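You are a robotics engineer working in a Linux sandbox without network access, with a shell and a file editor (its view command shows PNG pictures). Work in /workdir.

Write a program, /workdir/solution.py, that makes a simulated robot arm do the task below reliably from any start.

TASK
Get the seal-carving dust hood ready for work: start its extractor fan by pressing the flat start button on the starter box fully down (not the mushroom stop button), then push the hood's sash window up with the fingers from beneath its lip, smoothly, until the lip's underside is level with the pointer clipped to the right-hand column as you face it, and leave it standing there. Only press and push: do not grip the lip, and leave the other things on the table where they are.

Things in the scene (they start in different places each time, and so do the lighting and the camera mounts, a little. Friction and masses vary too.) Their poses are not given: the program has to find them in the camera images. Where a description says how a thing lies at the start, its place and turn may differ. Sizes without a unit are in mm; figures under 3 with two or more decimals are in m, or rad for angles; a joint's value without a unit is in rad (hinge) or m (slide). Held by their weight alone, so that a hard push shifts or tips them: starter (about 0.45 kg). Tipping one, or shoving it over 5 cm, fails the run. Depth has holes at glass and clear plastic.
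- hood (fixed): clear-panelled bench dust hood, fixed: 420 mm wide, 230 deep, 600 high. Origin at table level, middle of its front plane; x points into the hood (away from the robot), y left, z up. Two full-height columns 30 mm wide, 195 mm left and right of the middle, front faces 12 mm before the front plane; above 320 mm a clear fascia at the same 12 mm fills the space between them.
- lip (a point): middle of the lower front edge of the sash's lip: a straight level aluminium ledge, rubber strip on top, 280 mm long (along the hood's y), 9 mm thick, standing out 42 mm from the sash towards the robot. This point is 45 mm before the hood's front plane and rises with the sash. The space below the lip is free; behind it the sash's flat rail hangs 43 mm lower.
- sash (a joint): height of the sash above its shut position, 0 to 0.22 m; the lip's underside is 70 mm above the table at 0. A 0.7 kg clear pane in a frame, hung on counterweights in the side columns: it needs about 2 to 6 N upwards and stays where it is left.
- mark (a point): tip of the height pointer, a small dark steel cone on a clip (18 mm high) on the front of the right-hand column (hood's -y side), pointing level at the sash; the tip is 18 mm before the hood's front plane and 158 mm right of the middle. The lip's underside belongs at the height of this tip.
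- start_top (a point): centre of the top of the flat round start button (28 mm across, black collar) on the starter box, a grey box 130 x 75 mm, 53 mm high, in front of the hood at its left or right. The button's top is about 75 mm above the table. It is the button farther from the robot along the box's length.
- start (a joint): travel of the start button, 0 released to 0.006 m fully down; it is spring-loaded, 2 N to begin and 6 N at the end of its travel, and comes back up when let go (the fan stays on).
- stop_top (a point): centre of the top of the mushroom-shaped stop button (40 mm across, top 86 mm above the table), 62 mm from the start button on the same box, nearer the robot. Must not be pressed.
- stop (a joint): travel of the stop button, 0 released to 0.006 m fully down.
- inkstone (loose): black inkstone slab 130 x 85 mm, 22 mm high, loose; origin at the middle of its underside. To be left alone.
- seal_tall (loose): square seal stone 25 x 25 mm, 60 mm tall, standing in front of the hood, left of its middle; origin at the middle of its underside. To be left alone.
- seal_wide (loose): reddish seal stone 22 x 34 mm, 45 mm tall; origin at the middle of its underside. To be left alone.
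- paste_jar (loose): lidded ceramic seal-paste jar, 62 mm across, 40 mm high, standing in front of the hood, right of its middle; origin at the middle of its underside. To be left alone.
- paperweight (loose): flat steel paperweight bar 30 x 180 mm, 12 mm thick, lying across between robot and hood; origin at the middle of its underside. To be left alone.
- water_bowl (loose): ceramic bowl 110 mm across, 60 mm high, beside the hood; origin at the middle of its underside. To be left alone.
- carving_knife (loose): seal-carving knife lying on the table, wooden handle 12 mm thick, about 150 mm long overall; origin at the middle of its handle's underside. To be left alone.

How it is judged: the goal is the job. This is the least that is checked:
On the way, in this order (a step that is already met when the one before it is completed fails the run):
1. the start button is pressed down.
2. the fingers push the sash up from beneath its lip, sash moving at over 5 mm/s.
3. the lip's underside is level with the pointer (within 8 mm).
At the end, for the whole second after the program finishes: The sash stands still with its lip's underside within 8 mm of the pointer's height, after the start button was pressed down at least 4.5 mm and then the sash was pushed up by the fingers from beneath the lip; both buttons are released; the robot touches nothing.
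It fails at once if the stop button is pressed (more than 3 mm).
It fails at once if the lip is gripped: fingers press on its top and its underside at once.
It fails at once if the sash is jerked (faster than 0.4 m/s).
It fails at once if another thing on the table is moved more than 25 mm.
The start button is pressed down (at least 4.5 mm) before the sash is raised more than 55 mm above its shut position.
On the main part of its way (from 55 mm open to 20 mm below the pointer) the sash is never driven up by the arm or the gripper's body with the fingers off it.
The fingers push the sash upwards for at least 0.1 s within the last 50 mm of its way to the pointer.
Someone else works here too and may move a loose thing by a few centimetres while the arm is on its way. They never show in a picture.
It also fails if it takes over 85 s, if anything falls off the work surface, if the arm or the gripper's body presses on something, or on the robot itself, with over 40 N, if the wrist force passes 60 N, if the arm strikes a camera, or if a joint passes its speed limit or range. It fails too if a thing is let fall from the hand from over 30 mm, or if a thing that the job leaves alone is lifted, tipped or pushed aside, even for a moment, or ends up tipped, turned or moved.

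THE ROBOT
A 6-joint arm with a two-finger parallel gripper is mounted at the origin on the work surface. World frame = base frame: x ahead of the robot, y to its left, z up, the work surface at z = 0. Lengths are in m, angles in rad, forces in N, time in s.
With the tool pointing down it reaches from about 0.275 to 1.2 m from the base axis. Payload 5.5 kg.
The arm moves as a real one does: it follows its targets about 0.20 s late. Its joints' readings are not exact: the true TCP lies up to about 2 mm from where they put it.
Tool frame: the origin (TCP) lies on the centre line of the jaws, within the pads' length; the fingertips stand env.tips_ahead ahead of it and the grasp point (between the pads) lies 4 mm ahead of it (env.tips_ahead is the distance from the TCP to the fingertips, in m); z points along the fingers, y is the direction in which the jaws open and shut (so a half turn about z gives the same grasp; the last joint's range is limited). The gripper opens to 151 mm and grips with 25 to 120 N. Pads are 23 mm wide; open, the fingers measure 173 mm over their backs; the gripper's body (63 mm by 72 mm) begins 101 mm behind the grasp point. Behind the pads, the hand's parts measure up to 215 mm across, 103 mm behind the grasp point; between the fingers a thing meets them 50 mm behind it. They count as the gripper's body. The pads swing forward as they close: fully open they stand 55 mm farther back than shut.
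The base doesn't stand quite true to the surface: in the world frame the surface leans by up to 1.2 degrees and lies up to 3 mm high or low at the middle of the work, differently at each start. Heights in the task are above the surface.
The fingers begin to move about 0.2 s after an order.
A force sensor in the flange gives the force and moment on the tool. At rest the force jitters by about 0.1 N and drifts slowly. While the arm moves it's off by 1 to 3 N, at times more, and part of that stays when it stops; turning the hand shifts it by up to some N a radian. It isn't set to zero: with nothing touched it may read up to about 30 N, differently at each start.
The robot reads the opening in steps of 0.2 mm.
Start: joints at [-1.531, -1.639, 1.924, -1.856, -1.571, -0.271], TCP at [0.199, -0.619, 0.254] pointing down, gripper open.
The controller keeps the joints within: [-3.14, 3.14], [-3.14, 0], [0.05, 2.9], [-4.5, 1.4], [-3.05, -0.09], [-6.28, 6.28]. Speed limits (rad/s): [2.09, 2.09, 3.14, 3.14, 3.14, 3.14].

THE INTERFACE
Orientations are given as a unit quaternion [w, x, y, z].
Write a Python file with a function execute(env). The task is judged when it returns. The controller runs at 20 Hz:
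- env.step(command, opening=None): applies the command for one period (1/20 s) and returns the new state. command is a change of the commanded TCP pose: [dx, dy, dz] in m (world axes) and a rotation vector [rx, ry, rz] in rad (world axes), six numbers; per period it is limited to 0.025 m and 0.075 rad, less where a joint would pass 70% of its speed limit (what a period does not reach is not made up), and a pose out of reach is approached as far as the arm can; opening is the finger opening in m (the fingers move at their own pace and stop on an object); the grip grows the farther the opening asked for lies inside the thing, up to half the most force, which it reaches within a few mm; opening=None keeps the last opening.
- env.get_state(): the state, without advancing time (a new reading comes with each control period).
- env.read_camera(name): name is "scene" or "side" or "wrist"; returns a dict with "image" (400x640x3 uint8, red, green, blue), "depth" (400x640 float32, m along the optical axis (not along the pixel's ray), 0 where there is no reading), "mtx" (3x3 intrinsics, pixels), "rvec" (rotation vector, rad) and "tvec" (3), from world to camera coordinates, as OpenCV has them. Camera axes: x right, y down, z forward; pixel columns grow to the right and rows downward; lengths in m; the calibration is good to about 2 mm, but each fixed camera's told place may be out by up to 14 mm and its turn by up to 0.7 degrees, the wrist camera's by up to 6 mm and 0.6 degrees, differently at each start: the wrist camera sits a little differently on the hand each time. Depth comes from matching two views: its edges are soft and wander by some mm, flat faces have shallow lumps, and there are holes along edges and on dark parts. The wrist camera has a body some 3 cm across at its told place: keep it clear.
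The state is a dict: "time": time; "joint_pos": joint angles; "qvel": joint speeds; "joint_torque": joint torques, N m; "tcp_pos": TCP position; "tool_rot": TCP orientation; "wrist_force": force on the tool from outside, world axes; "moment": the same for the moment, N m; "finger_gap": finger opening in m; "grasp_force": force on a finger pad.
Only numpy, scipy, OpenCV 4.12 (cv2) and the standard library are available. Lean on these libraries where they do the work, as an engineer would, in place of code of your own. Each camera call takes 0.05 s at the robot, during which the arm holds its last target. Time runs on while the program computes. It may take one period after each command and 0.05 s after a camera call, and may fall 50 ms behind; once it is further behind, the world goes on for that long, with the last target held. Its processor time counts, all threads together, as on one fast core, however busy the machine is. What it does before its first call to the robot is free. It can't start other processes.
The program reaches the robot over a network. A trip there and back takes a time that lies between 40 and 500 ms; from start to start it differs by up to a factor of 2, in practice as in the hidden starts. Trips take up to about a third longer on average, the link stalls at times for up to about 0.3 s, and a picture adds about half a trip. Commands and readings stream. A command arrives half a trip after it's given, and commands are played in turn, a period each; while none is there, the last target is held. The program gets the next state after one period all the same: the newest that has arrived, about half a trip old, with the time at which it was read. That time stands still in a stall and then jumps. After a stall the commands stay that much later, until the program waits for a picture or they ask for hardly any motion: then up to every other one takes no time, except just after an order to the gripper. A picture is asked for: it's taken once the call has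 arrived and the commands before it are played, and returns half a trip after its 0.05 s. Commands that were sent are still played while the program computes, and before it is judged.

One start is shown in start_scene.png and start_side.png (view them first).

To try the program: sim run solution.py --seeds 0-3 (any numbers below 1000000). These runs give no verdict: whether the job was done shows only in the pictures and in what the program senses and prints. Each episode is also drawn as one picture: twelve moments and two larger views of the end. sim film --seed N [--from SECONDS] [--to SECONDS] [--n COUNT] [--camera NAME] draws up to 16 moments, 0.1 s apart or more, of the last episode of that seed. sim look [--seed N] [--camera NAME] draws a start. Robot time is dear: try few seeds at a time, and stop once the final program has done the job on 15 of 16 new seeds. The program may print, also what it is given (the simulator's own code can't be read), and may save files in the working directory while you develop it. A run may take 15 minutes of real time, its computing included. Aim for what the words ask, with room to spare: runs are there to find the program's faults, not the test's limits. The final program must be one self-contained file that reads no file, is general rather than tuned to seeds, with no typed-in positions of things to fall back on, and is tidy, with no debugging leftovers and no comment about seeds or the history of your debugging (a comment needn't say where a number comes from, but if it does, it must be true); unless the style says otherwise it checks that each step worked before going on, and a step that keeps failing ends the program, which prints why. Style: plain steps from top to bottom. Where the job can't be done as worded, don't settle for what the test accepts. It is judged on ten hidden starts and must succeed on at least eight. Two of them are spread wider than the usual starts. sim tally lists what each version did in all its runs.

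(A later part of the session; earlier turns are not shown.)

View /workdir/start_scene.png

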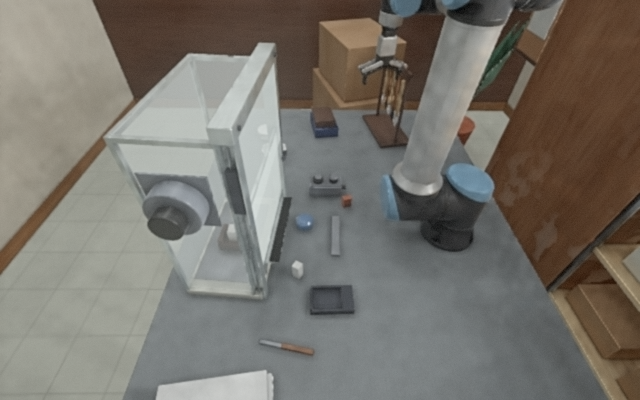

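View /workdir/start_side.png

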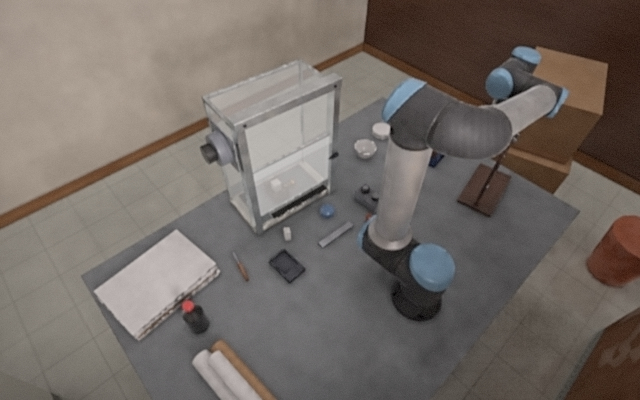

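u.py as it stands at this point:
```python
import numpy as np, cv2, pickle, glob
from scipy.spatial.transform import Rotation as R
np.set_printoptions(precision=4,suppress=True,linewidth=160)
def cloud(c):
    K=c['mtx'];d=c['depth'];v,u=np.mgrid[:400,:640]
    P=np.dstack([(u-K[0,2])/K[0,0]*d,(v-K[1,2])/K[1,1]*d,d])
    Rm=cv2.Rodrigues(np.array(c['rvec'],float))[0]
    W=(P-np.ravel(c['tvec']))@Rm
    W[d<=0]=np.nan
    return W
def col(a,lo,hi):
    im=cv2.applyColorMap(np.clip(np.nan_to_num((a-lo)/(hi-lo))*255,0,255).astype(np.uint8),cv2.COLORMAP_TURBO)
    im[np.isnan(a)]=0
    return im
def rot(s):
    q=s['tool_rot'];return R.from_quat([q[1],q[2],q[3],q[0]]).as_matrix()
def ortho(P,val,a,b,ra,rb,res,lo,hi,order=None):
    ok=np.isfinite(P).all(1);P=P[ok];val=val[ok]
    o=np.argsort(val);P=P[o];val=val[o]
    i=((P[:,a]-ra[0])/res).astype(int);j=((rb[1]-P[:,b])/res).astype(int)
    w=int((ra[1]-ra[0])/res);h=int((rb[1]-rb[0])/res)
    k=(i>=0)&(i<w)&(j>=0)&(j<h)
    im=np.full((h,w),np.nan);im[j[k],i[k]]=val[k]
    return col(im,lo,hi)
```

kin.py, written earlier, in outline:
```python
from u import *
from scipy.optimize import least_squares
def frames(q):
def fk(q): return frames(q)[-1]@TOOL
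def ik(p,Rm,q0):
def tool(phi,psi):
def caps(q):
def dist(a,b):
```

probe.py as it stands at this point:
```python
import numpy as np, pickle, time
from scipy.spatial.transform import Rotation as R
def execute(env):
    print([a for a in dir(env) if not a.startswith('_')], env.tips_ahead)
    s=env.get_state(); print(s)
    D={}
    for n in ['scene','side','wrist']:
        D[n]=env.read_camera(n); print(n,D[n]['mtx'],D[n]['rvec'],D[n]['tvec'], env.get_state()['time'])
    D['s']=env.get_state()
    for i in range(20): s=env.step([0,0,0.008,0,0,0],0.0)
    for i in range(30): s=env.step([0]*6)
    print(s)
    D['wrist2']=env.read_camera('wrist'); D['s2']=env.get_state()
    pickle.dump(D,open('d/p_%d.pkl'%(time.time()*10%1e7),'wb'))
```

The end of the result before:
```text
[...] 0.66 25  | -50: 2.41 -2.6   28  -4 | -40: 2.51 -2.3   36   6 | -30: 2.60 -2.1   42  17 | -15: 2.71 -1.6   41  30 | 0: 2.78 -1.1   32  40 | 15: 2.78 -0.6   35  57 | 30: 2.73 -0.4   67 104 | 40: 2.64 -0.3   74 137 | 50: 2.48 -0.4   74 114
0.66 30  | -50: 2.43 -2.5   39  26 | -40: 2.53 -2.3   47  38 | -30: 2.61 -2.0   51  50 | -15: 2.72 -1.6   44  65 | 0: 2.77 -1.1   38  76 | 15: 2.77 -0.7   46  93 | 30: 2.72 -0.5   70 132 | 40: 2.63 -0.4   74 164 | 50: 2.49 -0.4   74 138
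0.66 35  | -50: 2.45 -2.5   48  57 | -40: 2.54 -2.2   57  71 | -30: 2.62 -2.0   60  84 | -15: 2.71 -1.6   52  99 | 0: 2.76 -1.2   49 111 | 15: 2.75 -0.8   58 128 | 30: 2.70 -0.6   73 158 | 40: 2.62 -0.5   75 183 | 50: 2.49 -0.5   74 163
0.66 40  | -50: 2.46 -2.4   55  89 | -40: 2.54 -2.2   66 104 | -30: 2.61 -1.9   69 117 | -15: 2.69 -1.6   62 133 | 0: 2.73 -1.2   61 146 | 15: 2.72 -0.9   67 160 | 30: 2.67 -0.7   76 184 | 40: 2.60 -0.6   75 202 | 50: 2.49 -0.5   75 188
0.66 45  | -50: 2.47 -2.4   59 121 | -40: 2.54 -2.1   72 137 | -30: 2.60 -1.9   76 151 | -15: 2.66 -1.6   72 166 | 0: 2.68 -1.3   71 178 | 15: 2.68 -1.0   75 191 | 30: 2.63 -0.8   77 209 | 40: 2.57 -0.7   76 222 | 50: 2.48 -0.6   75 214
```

```bash
cd /workdir; python3 -c "
from u import *
D=pickle.load(open(glob.glob('d/p_*')[0],'rb'))
ims=[]
for n in ['scene','side']:
    P=cloud(D[n]).reshape(-1,3);P=P[np.isfinite(P).all(1)]
    P=P[(P[:,0]>.3)&(P[:,0]<1.1)&(abs(P[:,1])<.45)&(P[:,2]>-.03)]
    Q=(P-[.625,.06,0])@R.from_euler('z',7.5,degrees=True).as_matrix()
    Q=Q[abs(Q[:,1])<.25]
    a=ortho(Q,Q[:,1],0,2,(-.1,.3),(-.03,.67),.002,-.25,.25)
    Q=Q[(Q[:,0]<.04)&(Q[:,0]>-.06)]
    b=ortho(Q,-Q[:,0],1,2,(-.25,.25),(-.03,.67),.002,-.04,.06)
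    ims.append(np.hstack([a,b]))
cv2.imwrite('m.png',cv2.resize(np.hstack(ims),None,fx=2,fy=2,interpolation=0))
"
```

View /workdir/m.png

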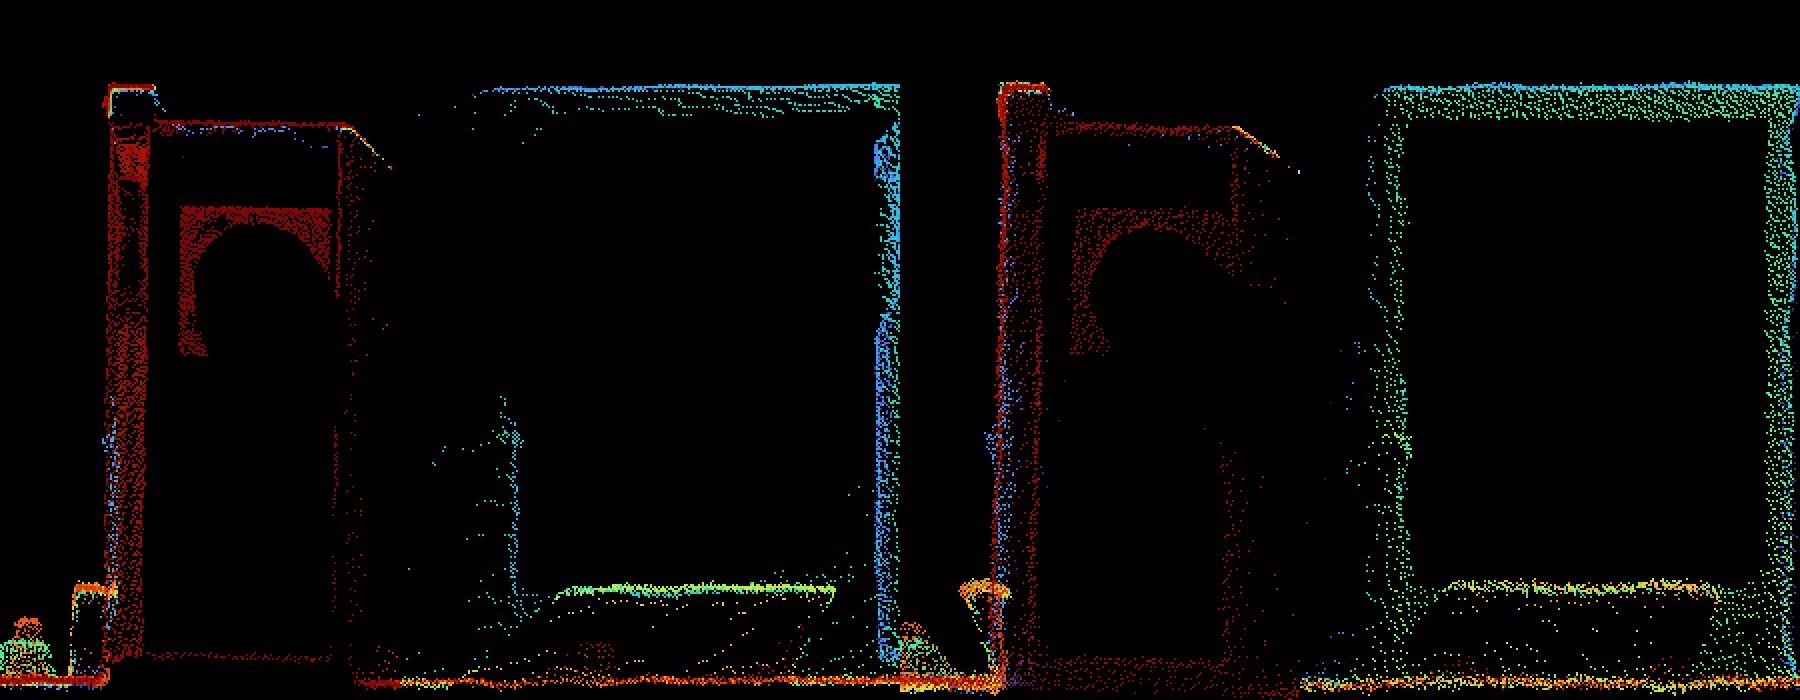

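```bash
cd /workdir; rm d/*; cat > probe.py <<'E'
import numpy as np, pickle, time, cv2
from scipy.spatial.transform import Rotation as R
from scipy import ndimage
def cloud(c):
    K=c['mtx'];d=c['depth'];v,u=np.mgrid[:400,:640]
    P=np.dstack([(u-K[0,2])/K[0,0]*d,(v-K[1,2])/K[1,1]*d,d])[d>0]
    return (P-np.ravel(c['tvec']))@cv2.Rodrigues(np.array(c['rvec'],float))[0]
def tool(phi,psi):
    return R.from_euler('z',psi,degrees=True)*R.from_euler('y',phi-90,degrees=True)*R.from_euler('x',np.pi)
def rot(s): return R.from_quat(s['tool_rot'],scalar_first=True)
def execute(env):
    D={}
    s=env.get_state();cur=[s['tcp_pos'].copy(),rot(s)]
    def move(p,r=None,v=.25,w=.8):
        r=r or cur[1];d=np.array(p)-cur[0];a=(r*cur[1].inv()).as_rotvec()
        n=int(max(np.linalg.norm(d)/v,np.linalg.norm(a)/w,.4)*20)+1
        for f in np.diff(.5-.5*np.cos(np.linspace(0,np.pi,n+1))): env.step(np.r_[d*f,a*f],0.0)
        cur[:]=[np.array(p),r]
    def snap(k):
        for i in range(8): env.step([0]*6)
        D[k]=env.read_camera('wrist');s=D[k]['s']=env.get_state()
        print(k,s['time'],(s['tcp_pos']-cur[0]).round(4),s['joint_pos'].round(2))
    D['scene']=env.read_camera('scene');D['side']=env.read_camera('side')
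    P=cloud(D['scene']);P=P[(P[:,0]>.27)&(P[:,0]<1)&(abs(P[:,1])<.45)]
    T=P[abs(P[:,2])<.035][::5]
    for t in (.02,.01,.005):
        c=np.linalg.lstsq(np.c_[T[:,:2],np.ones(len(T))],T[:,2],rcond=None)[0];T=T[abs(T[:,2]-T[:,:2]@c[:2]-c[2])<t]
    h=P[:,2]-P[:,:2]@c[:2]-c[2]
    H=P[(h>.585)&(h<.62)&(P[:,0]>.45),:2]
    m=H.mean(0);ey=np.linalg.svd(H-m,full_matrices=False)[2][0];ey*=np.sign(ey[1]);ex=np.array([ey[1],-ey[0]])
    o=ex*(np.median(H@ex)-.01)+ey*np.percentile(H@ey,[.3,99.7]).mean()+.6*c[:2]
    yaw=np.degrees(np.arctan2(ex[1],ex[0]));print('hood',o,yaw,c)
    S=P[(h>.065)&(h<.1)&((P[:,:2]-o)@ex<-.06)&(abs((P[:,:2]-o)@ey)>.17),:2]
    st=np.median(S,0);print('starter',st,(st-o)@ex,(st-o)@ey)
    D['o']=o;D['yaw']=yaw;D['st']=st
    hp=lambda x,y,z:np.r_[o+x*ex+y*ey,z]
    move(cur[0]+[.03,0,.1])
    move([.40,-.3,.3],tool(90,-45))
    sg=np.sign(st[1])
    if sg>0: move([.40,0,.26],tool(90,0))
    move(np.r_[st+[-.02,-.02*sg],.17],tool(90,45*sg));snap('starter')
    move(np.r_[st+[-.02,-.02*sg],.25])
    move(hp(-.12,-.03,.22),tool(60,yaw-10));snap('hood')
    move(hp(-.07,-.08,.25),tool(35,-25));snap('mark')
    move(hp(-.08,0.02,.15),tool(35,-25));snap('lip')
    pickle.dump(D,open('d/p_%.3f.pkl'%o[0],'wb'))
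E
python3 -c "
from kin import *
for p,ph,ps in [((.48,-.03,.22),60,-10),((.48,-.03,.22),60,0),((.52,-.08,.25),35,-25),((.52,-.12,.25),35,-25),((.52,0.02,.15),35,-25),((.52,-.03,.15),35,-25)]:
    q,c=ik(np.array(p),tool(*np.radians([ph,ps])),np.array([-.3,-1.6,2.6,-2.9,-1.9,0]));print(q,c,clear(q))
"
```

```text
[-0.6229 -2.3372  2.5679 -2.2812 -1.3523 -0.3948] 3.1232512200019434e-25 (np.float64(0.085487328482431), np.float64(0.42954572408962605))
[-0.7378 -2.3587  2.5581 -2.174  -1.2278 -0.6669] 3.084180794094961e-19 (np.float64(0.08366744225787741), np.float64(0.4398369594395199))
[-0.5814 -2.268   2.7833 -3.0411 -1.4521 -0.0836] 1.1494655375739796e-24 (np.float64(0.049157191434842824), np.float64(0.29626467312562954))
[-0.766  -2.3095  2.7885 -2.9836 -1.3024 -0.1938] 3.5352863365785886e-19 (np.float64(0.045522083422423844), np.float64(0.2981337455518769))
[-0.102  -1.7241  2.85   -3.6296 -1.8429  0.1966] 2.3340475778544034e-21 (np.float64(0.016632761763215376), np.float64(0.19820190589493258))
[-0.3364 -1.7891  2.8927 -3.6319 -1.6526  0.0575] 1.3950351754396207e-25 (np.float64(-0.008245059607267152), np.float64(0.1960387956849235))
```

```bash
cd /workdir; sed -i 's/hp(-.07,-.08,.25),tool(35,-25)/hp(-.07,-.06,.25),tool(35,-30)/; s/hp(-.08,0.02,.15),tool(35,-25)/hp(-.07,0.02,.16),tool(38,-35)/' probe.py; sim run probe.py --seeds 1-4; ls d
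```

```text
seed 1: ran (13.42 s, 0.07 s of it while the program computed)
  peaks (forces smoothed over 0.04 s; joint_speed as a share of its limit): {'wrist_N': 2.3, 'joint_speed': 0.43}
  printed:
    hood [0.63025306 0.11041331] 7.69575620251382 [-0.01551155  0.00362602 -0.00271143]
    starter [0.40804009 0.34696058] -0.1885348199969621 0.2641738711715069
    starter 6.3083 [ 0.     -0.0001  0.    ] [ 0.35 -1.85  2.25 -1.97 -1.57 -0.44]
    hood 8.8917 [-0.0001  0.0001 -0.    ] [-0.33 -2.19  2.53 -2.41 -1.43 -0.25]
    mark 10.6083 [-0.  0. -0.] [ 0.07 -1.87  2.62 -3.2  -2.05  0.37]
    lip 11.9833 [ 0.     -0.0001  0.0001] [ 0.33 -1.61  2.59 -3.19 -2.26  0.7 ]
seed 2: ran (10.78 s, 0.1 s of it while the program computed)
  peaks (forces smoothed over 0.04 s; joint_speed as a share of its limit): {'wrist_N': 2.41, 'joint_speed': 0.58}
  printed:
    hood [5.56649227e-01 3.03359927e-04] -7.103406244512045 [ 0.00247946  0.02480509 -0.0188985 ]
    starter [ 0.34793668 -0.27219639] -0.17341314504885674 -0.29621769157096883
    starter 4.1417 [ 0.0001 -0.0001  0.0002] [-1.09 -2.06  2.37 -1.88 -1.57 -0.3 ]
    hood 6.4333 [-0.0002 -0.0005  0.    ] [-0.59 -2.48  2.6  -2.2  -1.43 -0.25]
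    mark 7.95 [-0.      0.     -0.0001] [-0.37 -2.32  2.79 -3.   -1.69  0.09]
    lip 9.2667 [-0.0002 -0.0019  0.0021] [ 0.09 -1.83  2.78 -3.29 -2.1   0.48]
seed 3: ran (11.83 s, 0.38 s of it while the program computed)
  peaks (forces smoothed over 0.04 s; joint_speed as a share of its limit): {'wrist_N': 2.4, 'joint_speed': 0.59}
  printed:
    hood [ 0.56826933 -0.02558125] 1.5851535807644161 [ 0.02200089  0.00059936 -0.01401783]
    starter [ 0.37006872 -0.2923668 ] -0.2055047542335345 -0.2612007054586438
    starter 4.6 [ 0.0001 -0.0001  0.0004] [-1.06 -1.99  2.33 -1.92 -1.57 -0.28]
    hood 7.1 [-0.0001 -0.0001  0.    ] [-0.84 -2.46  2.58 -2.11 -1.25 -0.62]
    mark 8.8333 [-0.      0.     -0.0001] [-0.52 -2.28  2.79 -3.03 -1.57  0.  ]
    lip 10.325 [ 0.0001 -0.0006  0.0007] [-0.05 -1.84  2.8  -3.35 -2.01  0.37]
seed 4: ran (13.31 s, 0.05 s of it while the program computed)
  peaks (forces smoothed over 0.04 s; joint_speed as a share of its limit): {'wrist_N': 2.4, 'joint_speed': 0.46}
  printed:
    hood [0.58280415 0.11892468] -7.314998737645289 [-0.01839591 -0.00445514  0.01678354]
    starter [0.34227741 0.41775451] -0.27661742338356976 0.26577280455591523
    starter 6.3167 [ 0.0002 -0.0008  0.0002] [ 0.54 -1.84  2.24 -1.97 -1.57 -0.24]
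    hood 9.15 [-0.0001  0.0001 -0.    ] [-0.05 -2.23  2.55 -2.39 -1.7   0.22]
    mark 10.5667 [-0.      0.0001 -0.0001] [ 0.19 -1.98  2.67 -3.08 -2.14  0.46]
    lip 11.9083 [-0.     -0.0001  0.0001] [ 0.43 -1.66  2.61 -3.09 -2.32  0.82]
seed 1 drawn, picture: /workdir/pics/film_5_1.png
seed 2 drawn, picture: /workdir/pics/film_5_2.png
seed 3 drawn, picture: /workdir/pics/film_5_3.png
seed 4 drawn, picture: /workdir/pics/film_5_4.png
4 run
p_0.557.pkl
p_0.568.pkl
p_0.583.pkl
p_0.630.pkl
```

```bash
cd /workdir; python3 -c "
from u import *
for i,f in enumerate(sorted(glob.glob('d/p_*'))):
    D=pickle.load(open(f,'rb'))
    rows=[np.hstack([D[n]['image'][...,::-1],col(cloud(D[n])[...,2],-.02,.1 if n=='starter' else .3)]) for n in ['starter','hood','mark','lip']]
    cv2.imwrite(f'm{i}.png',np.vstack(rows))
"
```

View /workdir/m0.png

View /workdir/m3.png

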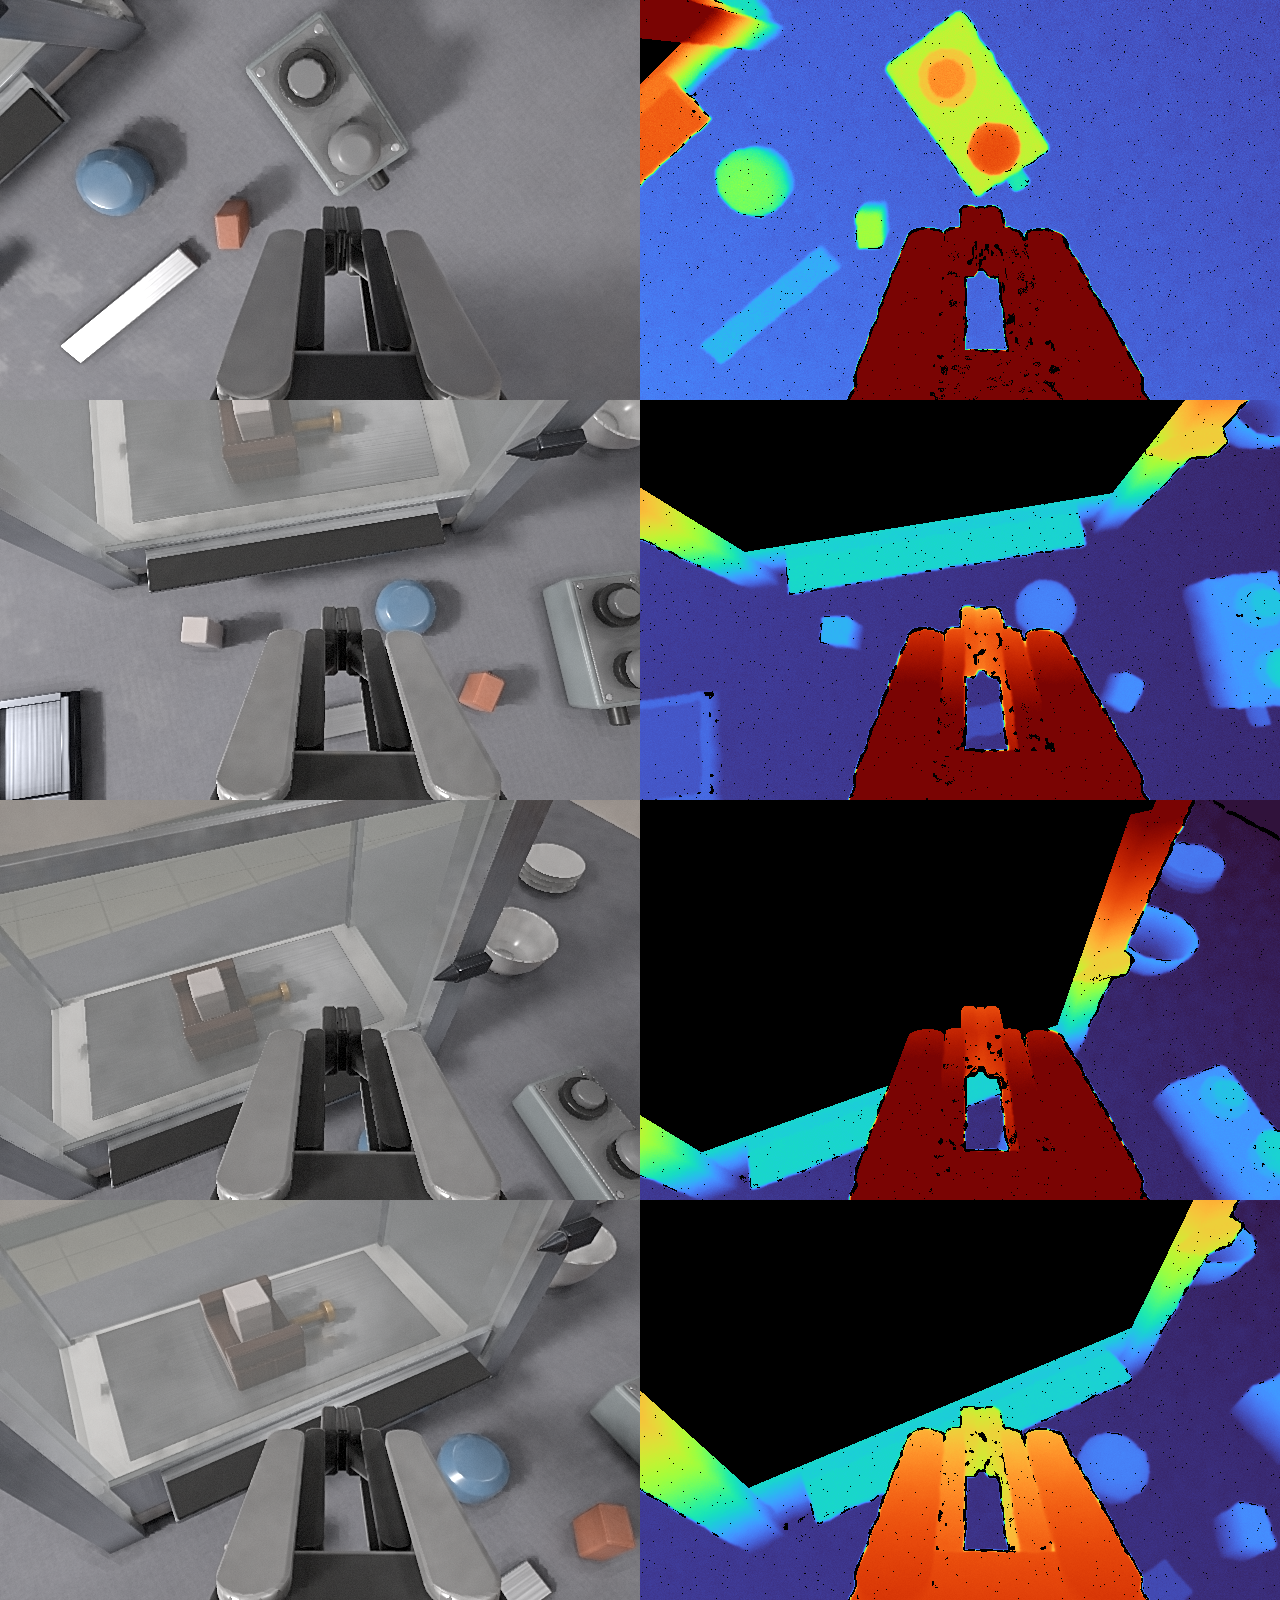

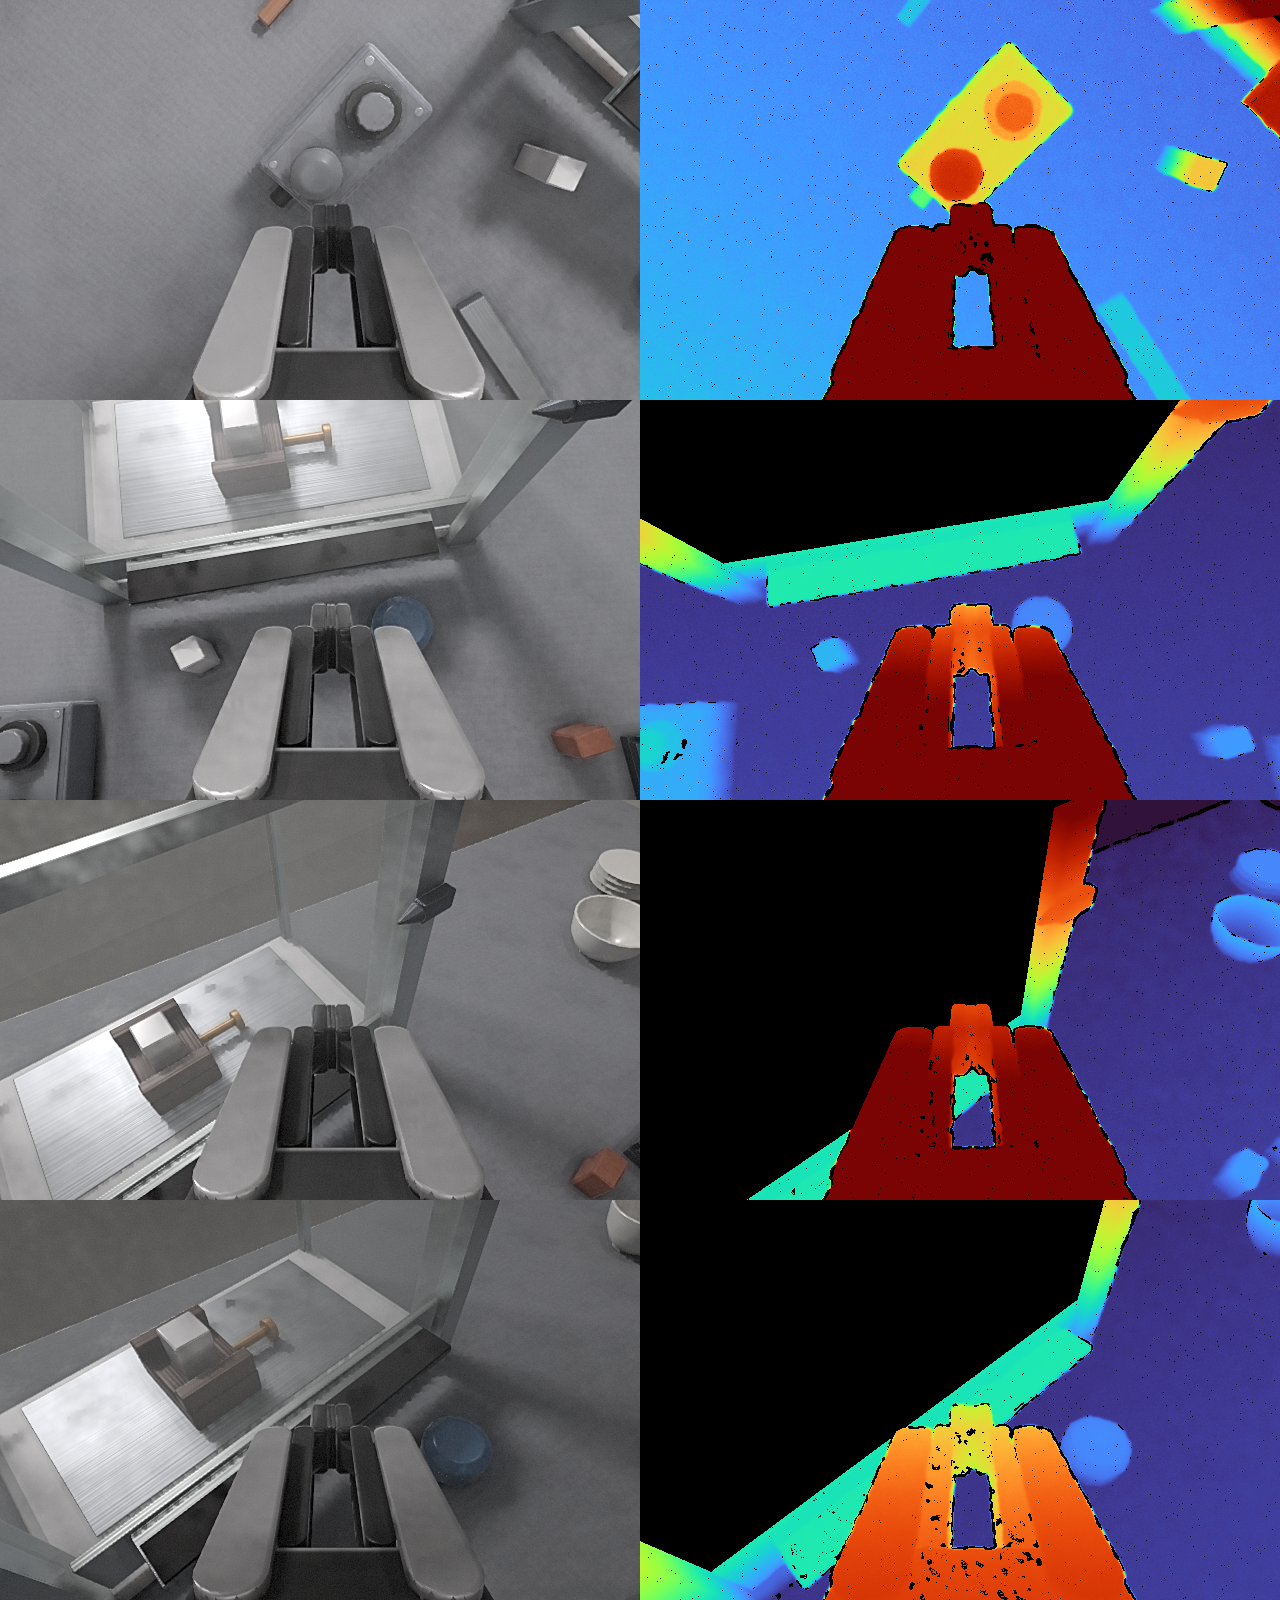

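```bash
cd /workdir; cat > a.py <<'E'
from u import *
from scipy import ndimage
Z=[];O=[]
for i,f in enumerate(sorted(glob.glob('d/p_*'))):
    D=pickle.load(open(f,'rb'))
    c=D['starter'];P=cloud(c).reshape(-1,3);P=P[np.isfinite(P).all(1)]
    T=P[abs(P[:,2])<.03][::5]
    for t in (.01,.005,.003):
        k=np.linalg.lstsq(np.c_[T[:,:2],np.ones(len(T))],T[:,2],rcond=None)[0];T=T[abs(T[:,2]-T[:,:2]@k[:2]-k[2])<t]
    h=P[:,2]-P[:,:2]@k[:2]-k[2];print(f,k)
    n=np.linalg.norm(P[:,:2]-D['st'],axis=1)<.09
    stop=P[n&(h>.079)&(h<.09),:2].mean(0)
    m=n&(h>.072)&(h<.079)&(np.linalg.norm(P[:,:2]-stop,axis=1)>.04);st=np.median(P[m,:2],0)
    print(np.linalg.norm(st-stop))
    for cc in (st,stop):
        r=np.linalg.norm(P[:,:2]-cc,axis=1)
        print([round(1e3*np.median(h[(r>=a)&(r<a+.002)]),1).item() for a in np.arange(0,.03,.002)])
    # fingers
    c=D['hood'];Q=(cloud(c).reshape(-1,3)-c['s']['tcp_pos'])@rot(c['s'])
    q=Q[(Q[:,2]<-.06)&(Q[:,2]>-.1)&(Q[:,0]>.012)&(Q[:,0]<.03)&(abs(Q[:,1])<.05)]
    Rm=cv2.Rodrigues(c['rvec'])[0];T=rot(c['s'])
    print('fing',np.median(q[:,0]),np.percentile(q[:,1],[2,98]),'cam',T.T@(-Rm.T@c['tvec']-c['s']['tcp_pos']),R.from_matrix(T.T@Rm.T).as_euler('ZXY',degrees=True))
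    row=[];orow=[]
    for nm in ('hood','mark','lip'):
        c=D[nm];W=cloud(c);Q=(W-np.r_[D['o'],0])@R.from_euler('z',D['yaw'],degrees=True).as_matrix()
        Q=Q.reshape(-1,3)
        S=Q[(abs(Q[:,1]+.195)<.06)&(abs(Q[:,0])<.06)]
        if nm=='mark':
            orow+=[ortho(S,-S[:,0],1,2,(-.25,-.14),(.14,.34),.001,-0.0,.04),ortho(S,S[:,1],0,2,(-.05,.04),(.14,.34),.001,-.22,-.16)]
        if nm=='hood':
            S=Q[(abs(Q[:,1])<.12)&(abs(Q[:,0])<.06)]
            orow+=[cv2.resize(ortho(S,S[:,1],0,2,(-.07,.03),(.04,.14),.0005,-.12,.12),(200,200))]
    O.append(np.hstack(orow))
    Z.append(cv2.resize(D['mark']['image'][60:220,380:560,::-1],None,fx=2.5,fy=2.5,interpolation=2))
cv2.imwrite('m.png',np.vstack([np.hstack(Z),cv2.resize(np.vstack([np.hstack(O[:2]),np.hstack(O[2:])]),(1800,900),interpolation=0)]))
E
python3 a.py
```

View /workdir/m.png

```text
d/p_0.557.pkl [ 0.0001  0.0123 -0.0037]
0.06035606101799255
[74.9, 75.0, 74.9, 74.9, 74.9, 74.7, 72.2, 65.6, 64.7, 64.6, 62.1, 54.0, 52.8, 52.8, 52.8]
[85.8, 85.6, 85.4, 85.4, 85.0, 283.2, 285.9, 294.0, 273.9, 268.3, 282.1, 270.7, 192.0, 196.0, 241.3]
fing 0.017093784849224324 [-0.0282  0.0345] cam [ 0.0844 -0.004  -0.2003] [ 90.1728 -18.2989   0.0573]
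d/p_0.568.pkl [ 0.021   0.0131 -0.0096]
0.060332792123724416
[75.3, 75.1, 75.1, 75.2, 75.0, 74.8, 72.7, 66.1, 65.1, 65.0, 62.9, 54.3, 53.2, 53.0, 53.0]
[290.1, 292.8, 298.3, 295.3, 277.1, 278.8, 283.4, 289.1, 200.6, 207.3, 267.2, 206.2, 201.0, 203.1, 244.9]
fing 0.021332466272262422 [-0.0297  0.0322] cam [ 0.0837 -0.0054 -0.2006] [ 90.0711 -18.1345   0.0117]
d/p_0.583.pkl [-0.0178 -0.0042  0.0034]
0.06086229660386983
[74.8, 75.3, 75.0, 75.1, 75.2, 74.9, 73.5, 66.3, 65.3, 65.2, 62.8, 54.4, 53.4, 53.2, 53.1]
[86.1, 286.0, 297.0, 296.1, 292.1, 273.9, 272.4, 270.7, 268.0, 272.3, 274.7, 274.1, 277.4, 278.2, 272.6]
fing 0.02145313180739976 [-0.0312  0.0309] cam [ 0.0834 -0.0067 -0.2007] [ 89.8202 -18.0769  -0.0491]
d/p_0.630.pkl [-0.0223 -0.001   0.0098]
0.06082336670160273
[74.6, 74.8, 74.7, 74.9, 75.0, 74.7, 72.5, 65.6, 64.7, 64.5, 62.0, 54.0, 53.1, 52.8, 52.8]
[236.2, 249.8, 281.1, 288.1, 285.5, 283.2, 278.9, 275.1, 266.7, 266.0, 267.6, 263.3, 250.8, 251.8, 252.3]
fing 0.018865230365472746 [-0.0356  0.0268] cam [ 0.0835 -0.0069 -0.2006] [ 89.808  -18.1065  -0.0556]
```

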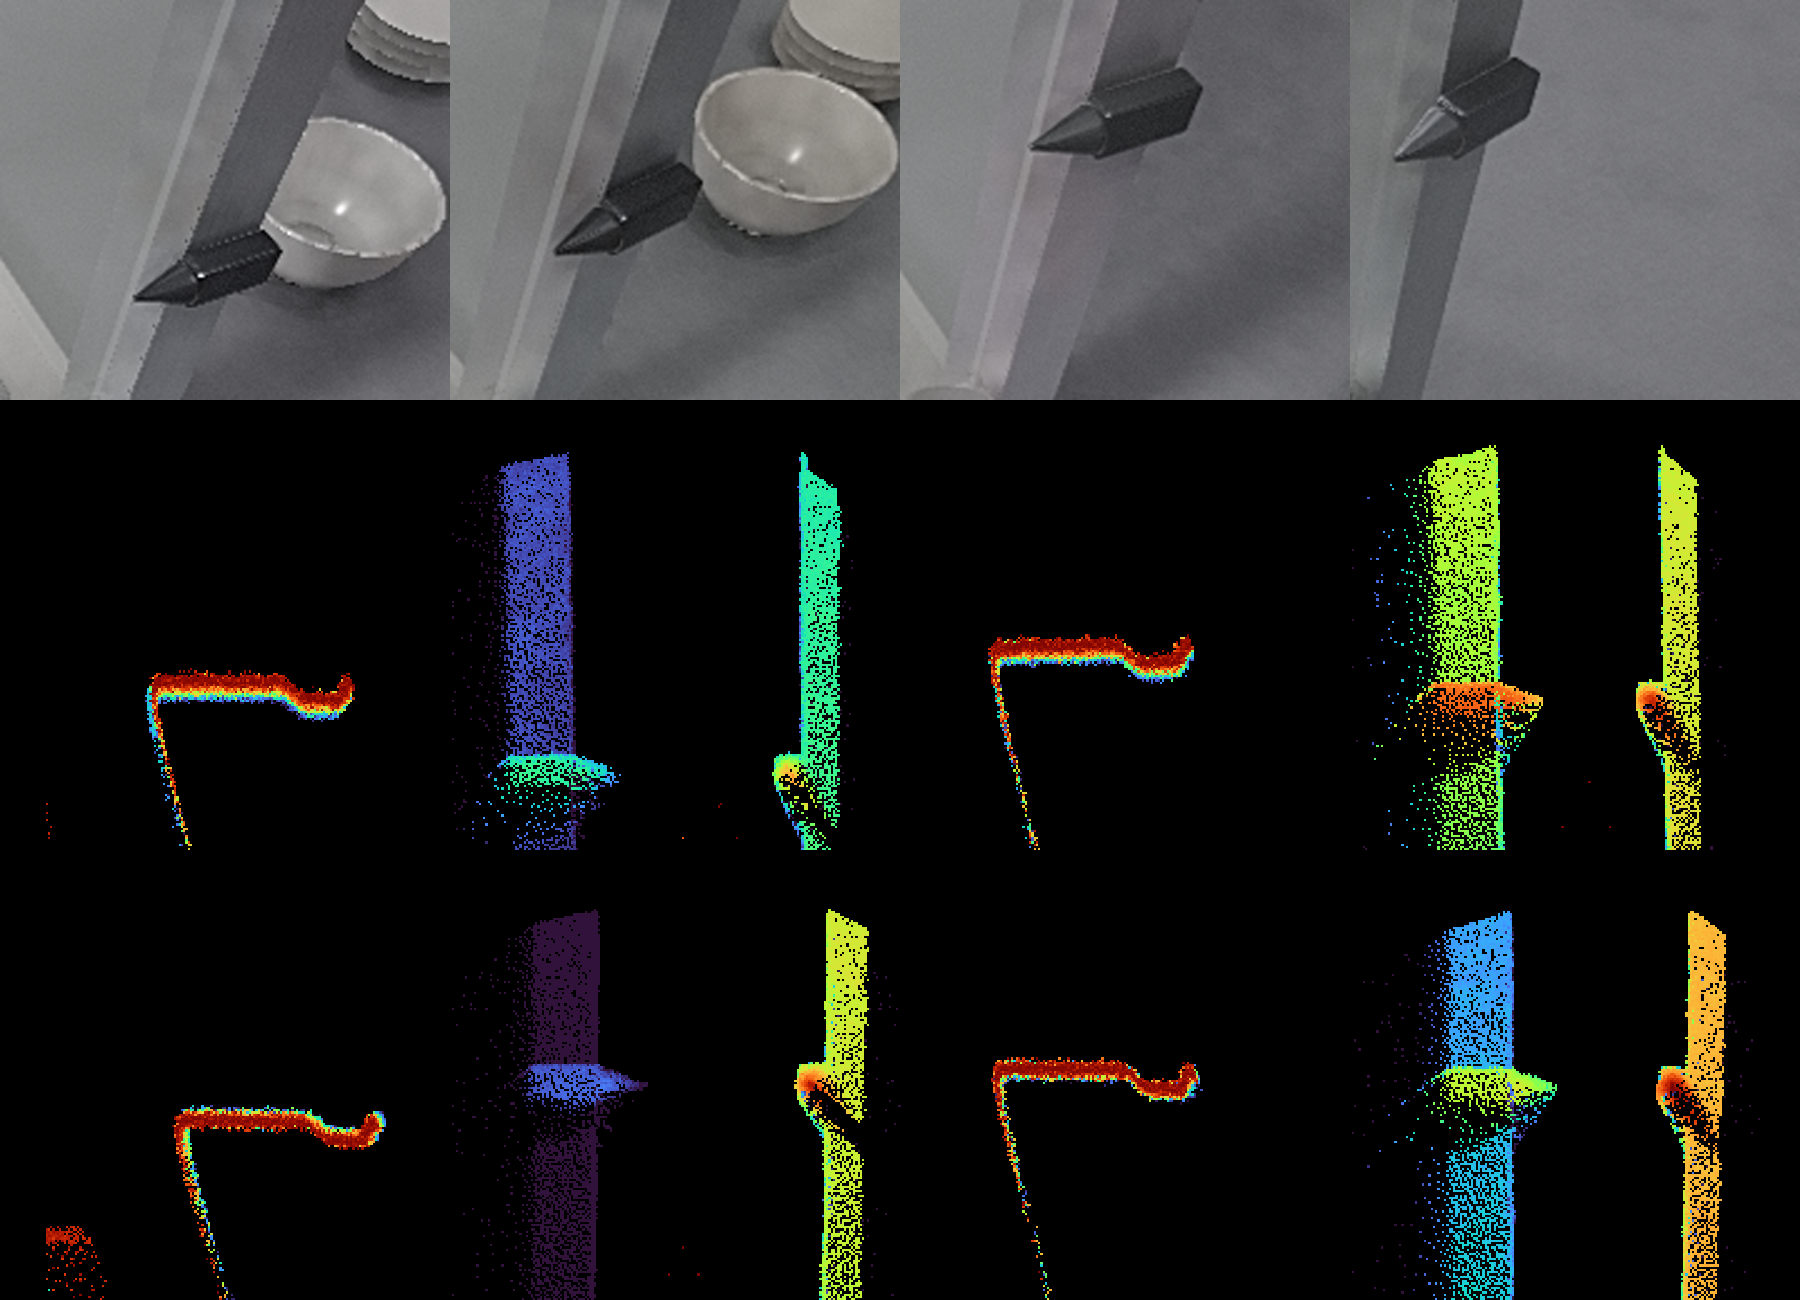

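```bash
cd /workdir; cat > a.py <<'E'
from u import *
from scipy import ndimage
Z=[]
def table(W):
    P=W[np.isfinite(W).all(-1)];T=P[abs(P[:,2])<.03][::5]
    for t in (.01,.005,.003,.002):
        k=np.linalg.lstsq(np.c_[T[:,:2],np.ones(len(T))],T[:,2],rcond=None)[0];T=T[abs(T[:,2]-T[:,:2]@k[:2]-k[2])<t]
    return k
for i,f in enumerate(sorted(glob.glob('d/p_*'))):
    D=pickle.load(open(f,'rb'))
    for nm in ('hood','lip'):
        c=D[nm];W=cloud(c);k=table(W)
        n=np.r_[-k[:2],1];n/=np.linalg.norm(n);o=np.r_[D['o'],D['o']@k[:2]+k[2]]
        ex=np.array([np.cos(np.radians(D['yaw'])),np.sin(np.radians(D['yaw'])),0]);ex-=n*(n@ex);A=np.c_[ex,np.cross(n,ex),n]
        Q=(W-o)@A
        m=(abs(Q[...,1])<.17)&(abs(Q[...,0]+.03)<.05)&(Q[...,2]>.07)&(Q[...,2]<.14)
        h0=np.median(Q[m][:,2]);m&=abs(Q[...,2]-h0)<.0015
        m=ndimage.binary_opening(ndimage.binary_closing(m,iterations=1),iterations=2);L,_=ndimage.label(m);m=L==np.bincount(L[L>0]).argmax()
        p=Q[m];p=p[np.isfinite(p[:,0])];r=cv2.minAreaRect(p[:,:2].astype(np.float32));print(f,nm,k,'%.4f'%h0,np.array(r[0]),np.array(r[1]),r[2])
        if nm=='hood': continue
        a=np.polyfit(p[:,1],p[:,0],1)
        an=np.radians((r[2]+45)%90-45);A2=A@R.from_euler('z',an).as_matrix();o2=o+A@np.r_[r[0],0]
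        Q=(W-o2)@A2;s=Q[(abs(Q[...,1]-.1)<.03)&(Q[...,2]>h0-.03)&(abs(Q[...,0])<.04)&(Q[...,2]<h0+.02)]
        print([(int(x*1e3),round(1e3*(np.median(s[abs(s[:,0]-x)<.001,2])-h0),1).item()) for x in np.arange(-.018,.03,.002) if (abs(s[:,0]-x)<.001).sum()>3])
        # rectified front face
        xf=np.percentile(Q[m&np.isfinite(Q[...,0])][:,0],.5)
        yy,zz=np.meshgrid(np.linspace(.16,-.16,1600),np.linspace(.015,-.025,200))
        P=o2+np.dstack([0*yy+xf,yy,h0+zz])@A2.T
        uv=cv2.projectPoints(P.reshape(-1,3),c['rvec'],c['tvec'],c['mtx'],None)[0].reshape(200,1600,2).astype(np.float32)
        im=cv2.remap(c['image'][...,::-1].copy(),uv[...,0],uv[...,1],cv2.INTER_CUBIC)
        for z in (0,3,9,12): im[75+z*5,::8]=(0,0,255)
        Z.append(cv2.convertScaleAbs(im,alpha=1.6))
    c=D['hood'];Q=(cloud(c).reshape(-1,3)-c['s']['tcp_pos'])@rot(c['s'])
    q=Q[(Q[:,2]<-.06)&(Q[:,2]>-.1)&(Q[:,0]>.012)&(Q[:,0]<.03)&(abs(Q[:,1])<.05)]
    y0=np.percentile(q[:,1],[2,98]).mean();x0=np.percentile(q[:,0],70)
    b=Q[(abs(Q[:,1]-y0)<.004)&(Q[:,2]<-.08)&(Q[:,0]>0)]
    pad=Q[(abs(Q[:,1]-y0)<.008)&(abs(Q[:,2]-.002)<.01)&(abs(Q[:,0]-.011)<.01)]
    print('   x0 %.4f y0 %.4f'%(x0,y0),'body',np.median(b[:,0])-x0,np.percentile(b[:,2],[90,98]),'pad',np.median(pad[:,0])-x0)
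cv2.imwrite('m.png',np.vstack(Z))
E
python3 a.py
```

View /workdir/m.png

```text
d/p_0.557.pkl hood [ 0.0017  0.0131 -0.0059] 0.0806 [-0.0207 -0.0146] [0.2748 0.0336] 89.75609588623047
d/p_0.557.pkl lip [ 0.0014  0.0137 -0.0067] 0.0806 [-0.0214 -0.0914] [0.1225 0.0332] 89.8123779296875
[(1, 13.3), (3, 7.8), (5, 5.6), (7, 2.7), (9, 0.7), (11, 0.4), (13, -0.5), (15, -1.8), (17, -3.2), (19, -3.4), (21, -3.4), (23, -3.4), (25, -2.3), (27, 0.2)]
   x0 0.0173 y0 0.0032 body -0.0040510173676940806 [-0.1137 -0.1109] pad -0.009428112512652641
d/p_0.568.pkl hood [ 0.0164  0.012  -0.0095] 0.0848 [-0.0323 -0.0036] [0.0332 0.2754] 0.08637243509292603
d/p_0.568.pkl lip [ 0.0171  0.01   -0.0104] 0.0846 [-0.0335 -0.0881] [0.1077 0.0334] 88.11651611328125
[(13, 7.1), (15, 4.6), (17, 3.3), (19, -1.4), (21, -2.3), (23, -0.1), (25, 0.5)]
   x0 0.0217 y0 0.0013 body -0.0036821459618169225 [-0.1173 -0.1145] pad -0.009387183765718283
d/p_0.583.pkl hood [-0.0167 -0.003   0.004 ] 0.0856 [-0.0151 -0.0049] [0.0337 0.2761] 0.5473119020462036
d/p_0.583.pkl lip [-0.0185 -0.0049  0.0076] 0.0855 [-0.0142 -0.0885] [0.0338 0.118 ] 1.0691922903060913
[(3, 9.1), (5, 6.6), (7, 3.2), (9, 1.2), (11, 1.1), (13, 0.8), (15, -0.5), (17, -2.0), (19, -3.2), (21, -3.4), (23, -3.4), (25, -3.1), (27, -0.6)]
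   x0 0.0219 y0 -0.0002 body -0.003760341137786921 [-0.1113 -0.1078] pad -0.009385299706180879
d/p_0.630.pkl hood [-0.021   0.0009  0.0084] 0.0945 [-0.034   0.0011] [0.0345 0.2754] 0.07386788725852966
d/p_0.630.pkl lip [-0.0209 -0.0005  0.0079] 0.0943 [-0.0315 -0.0807] [0.0334 0.1154] 0.28364959359169006
[(5, 17.7), (7, 14.1), (9, 5.3), (11, 2.1), (13, 0.4), (15, -1.1), (17, -2.4), (19, -3.0), (21, -3.0), (23, -2.9), (25, -1.2), (27, 0.4)]
   x0 0.0191 y0 -0.0044 body -0.003914469564538338 [-0.1158 -0.1129] pad -0.00962361876737446
```

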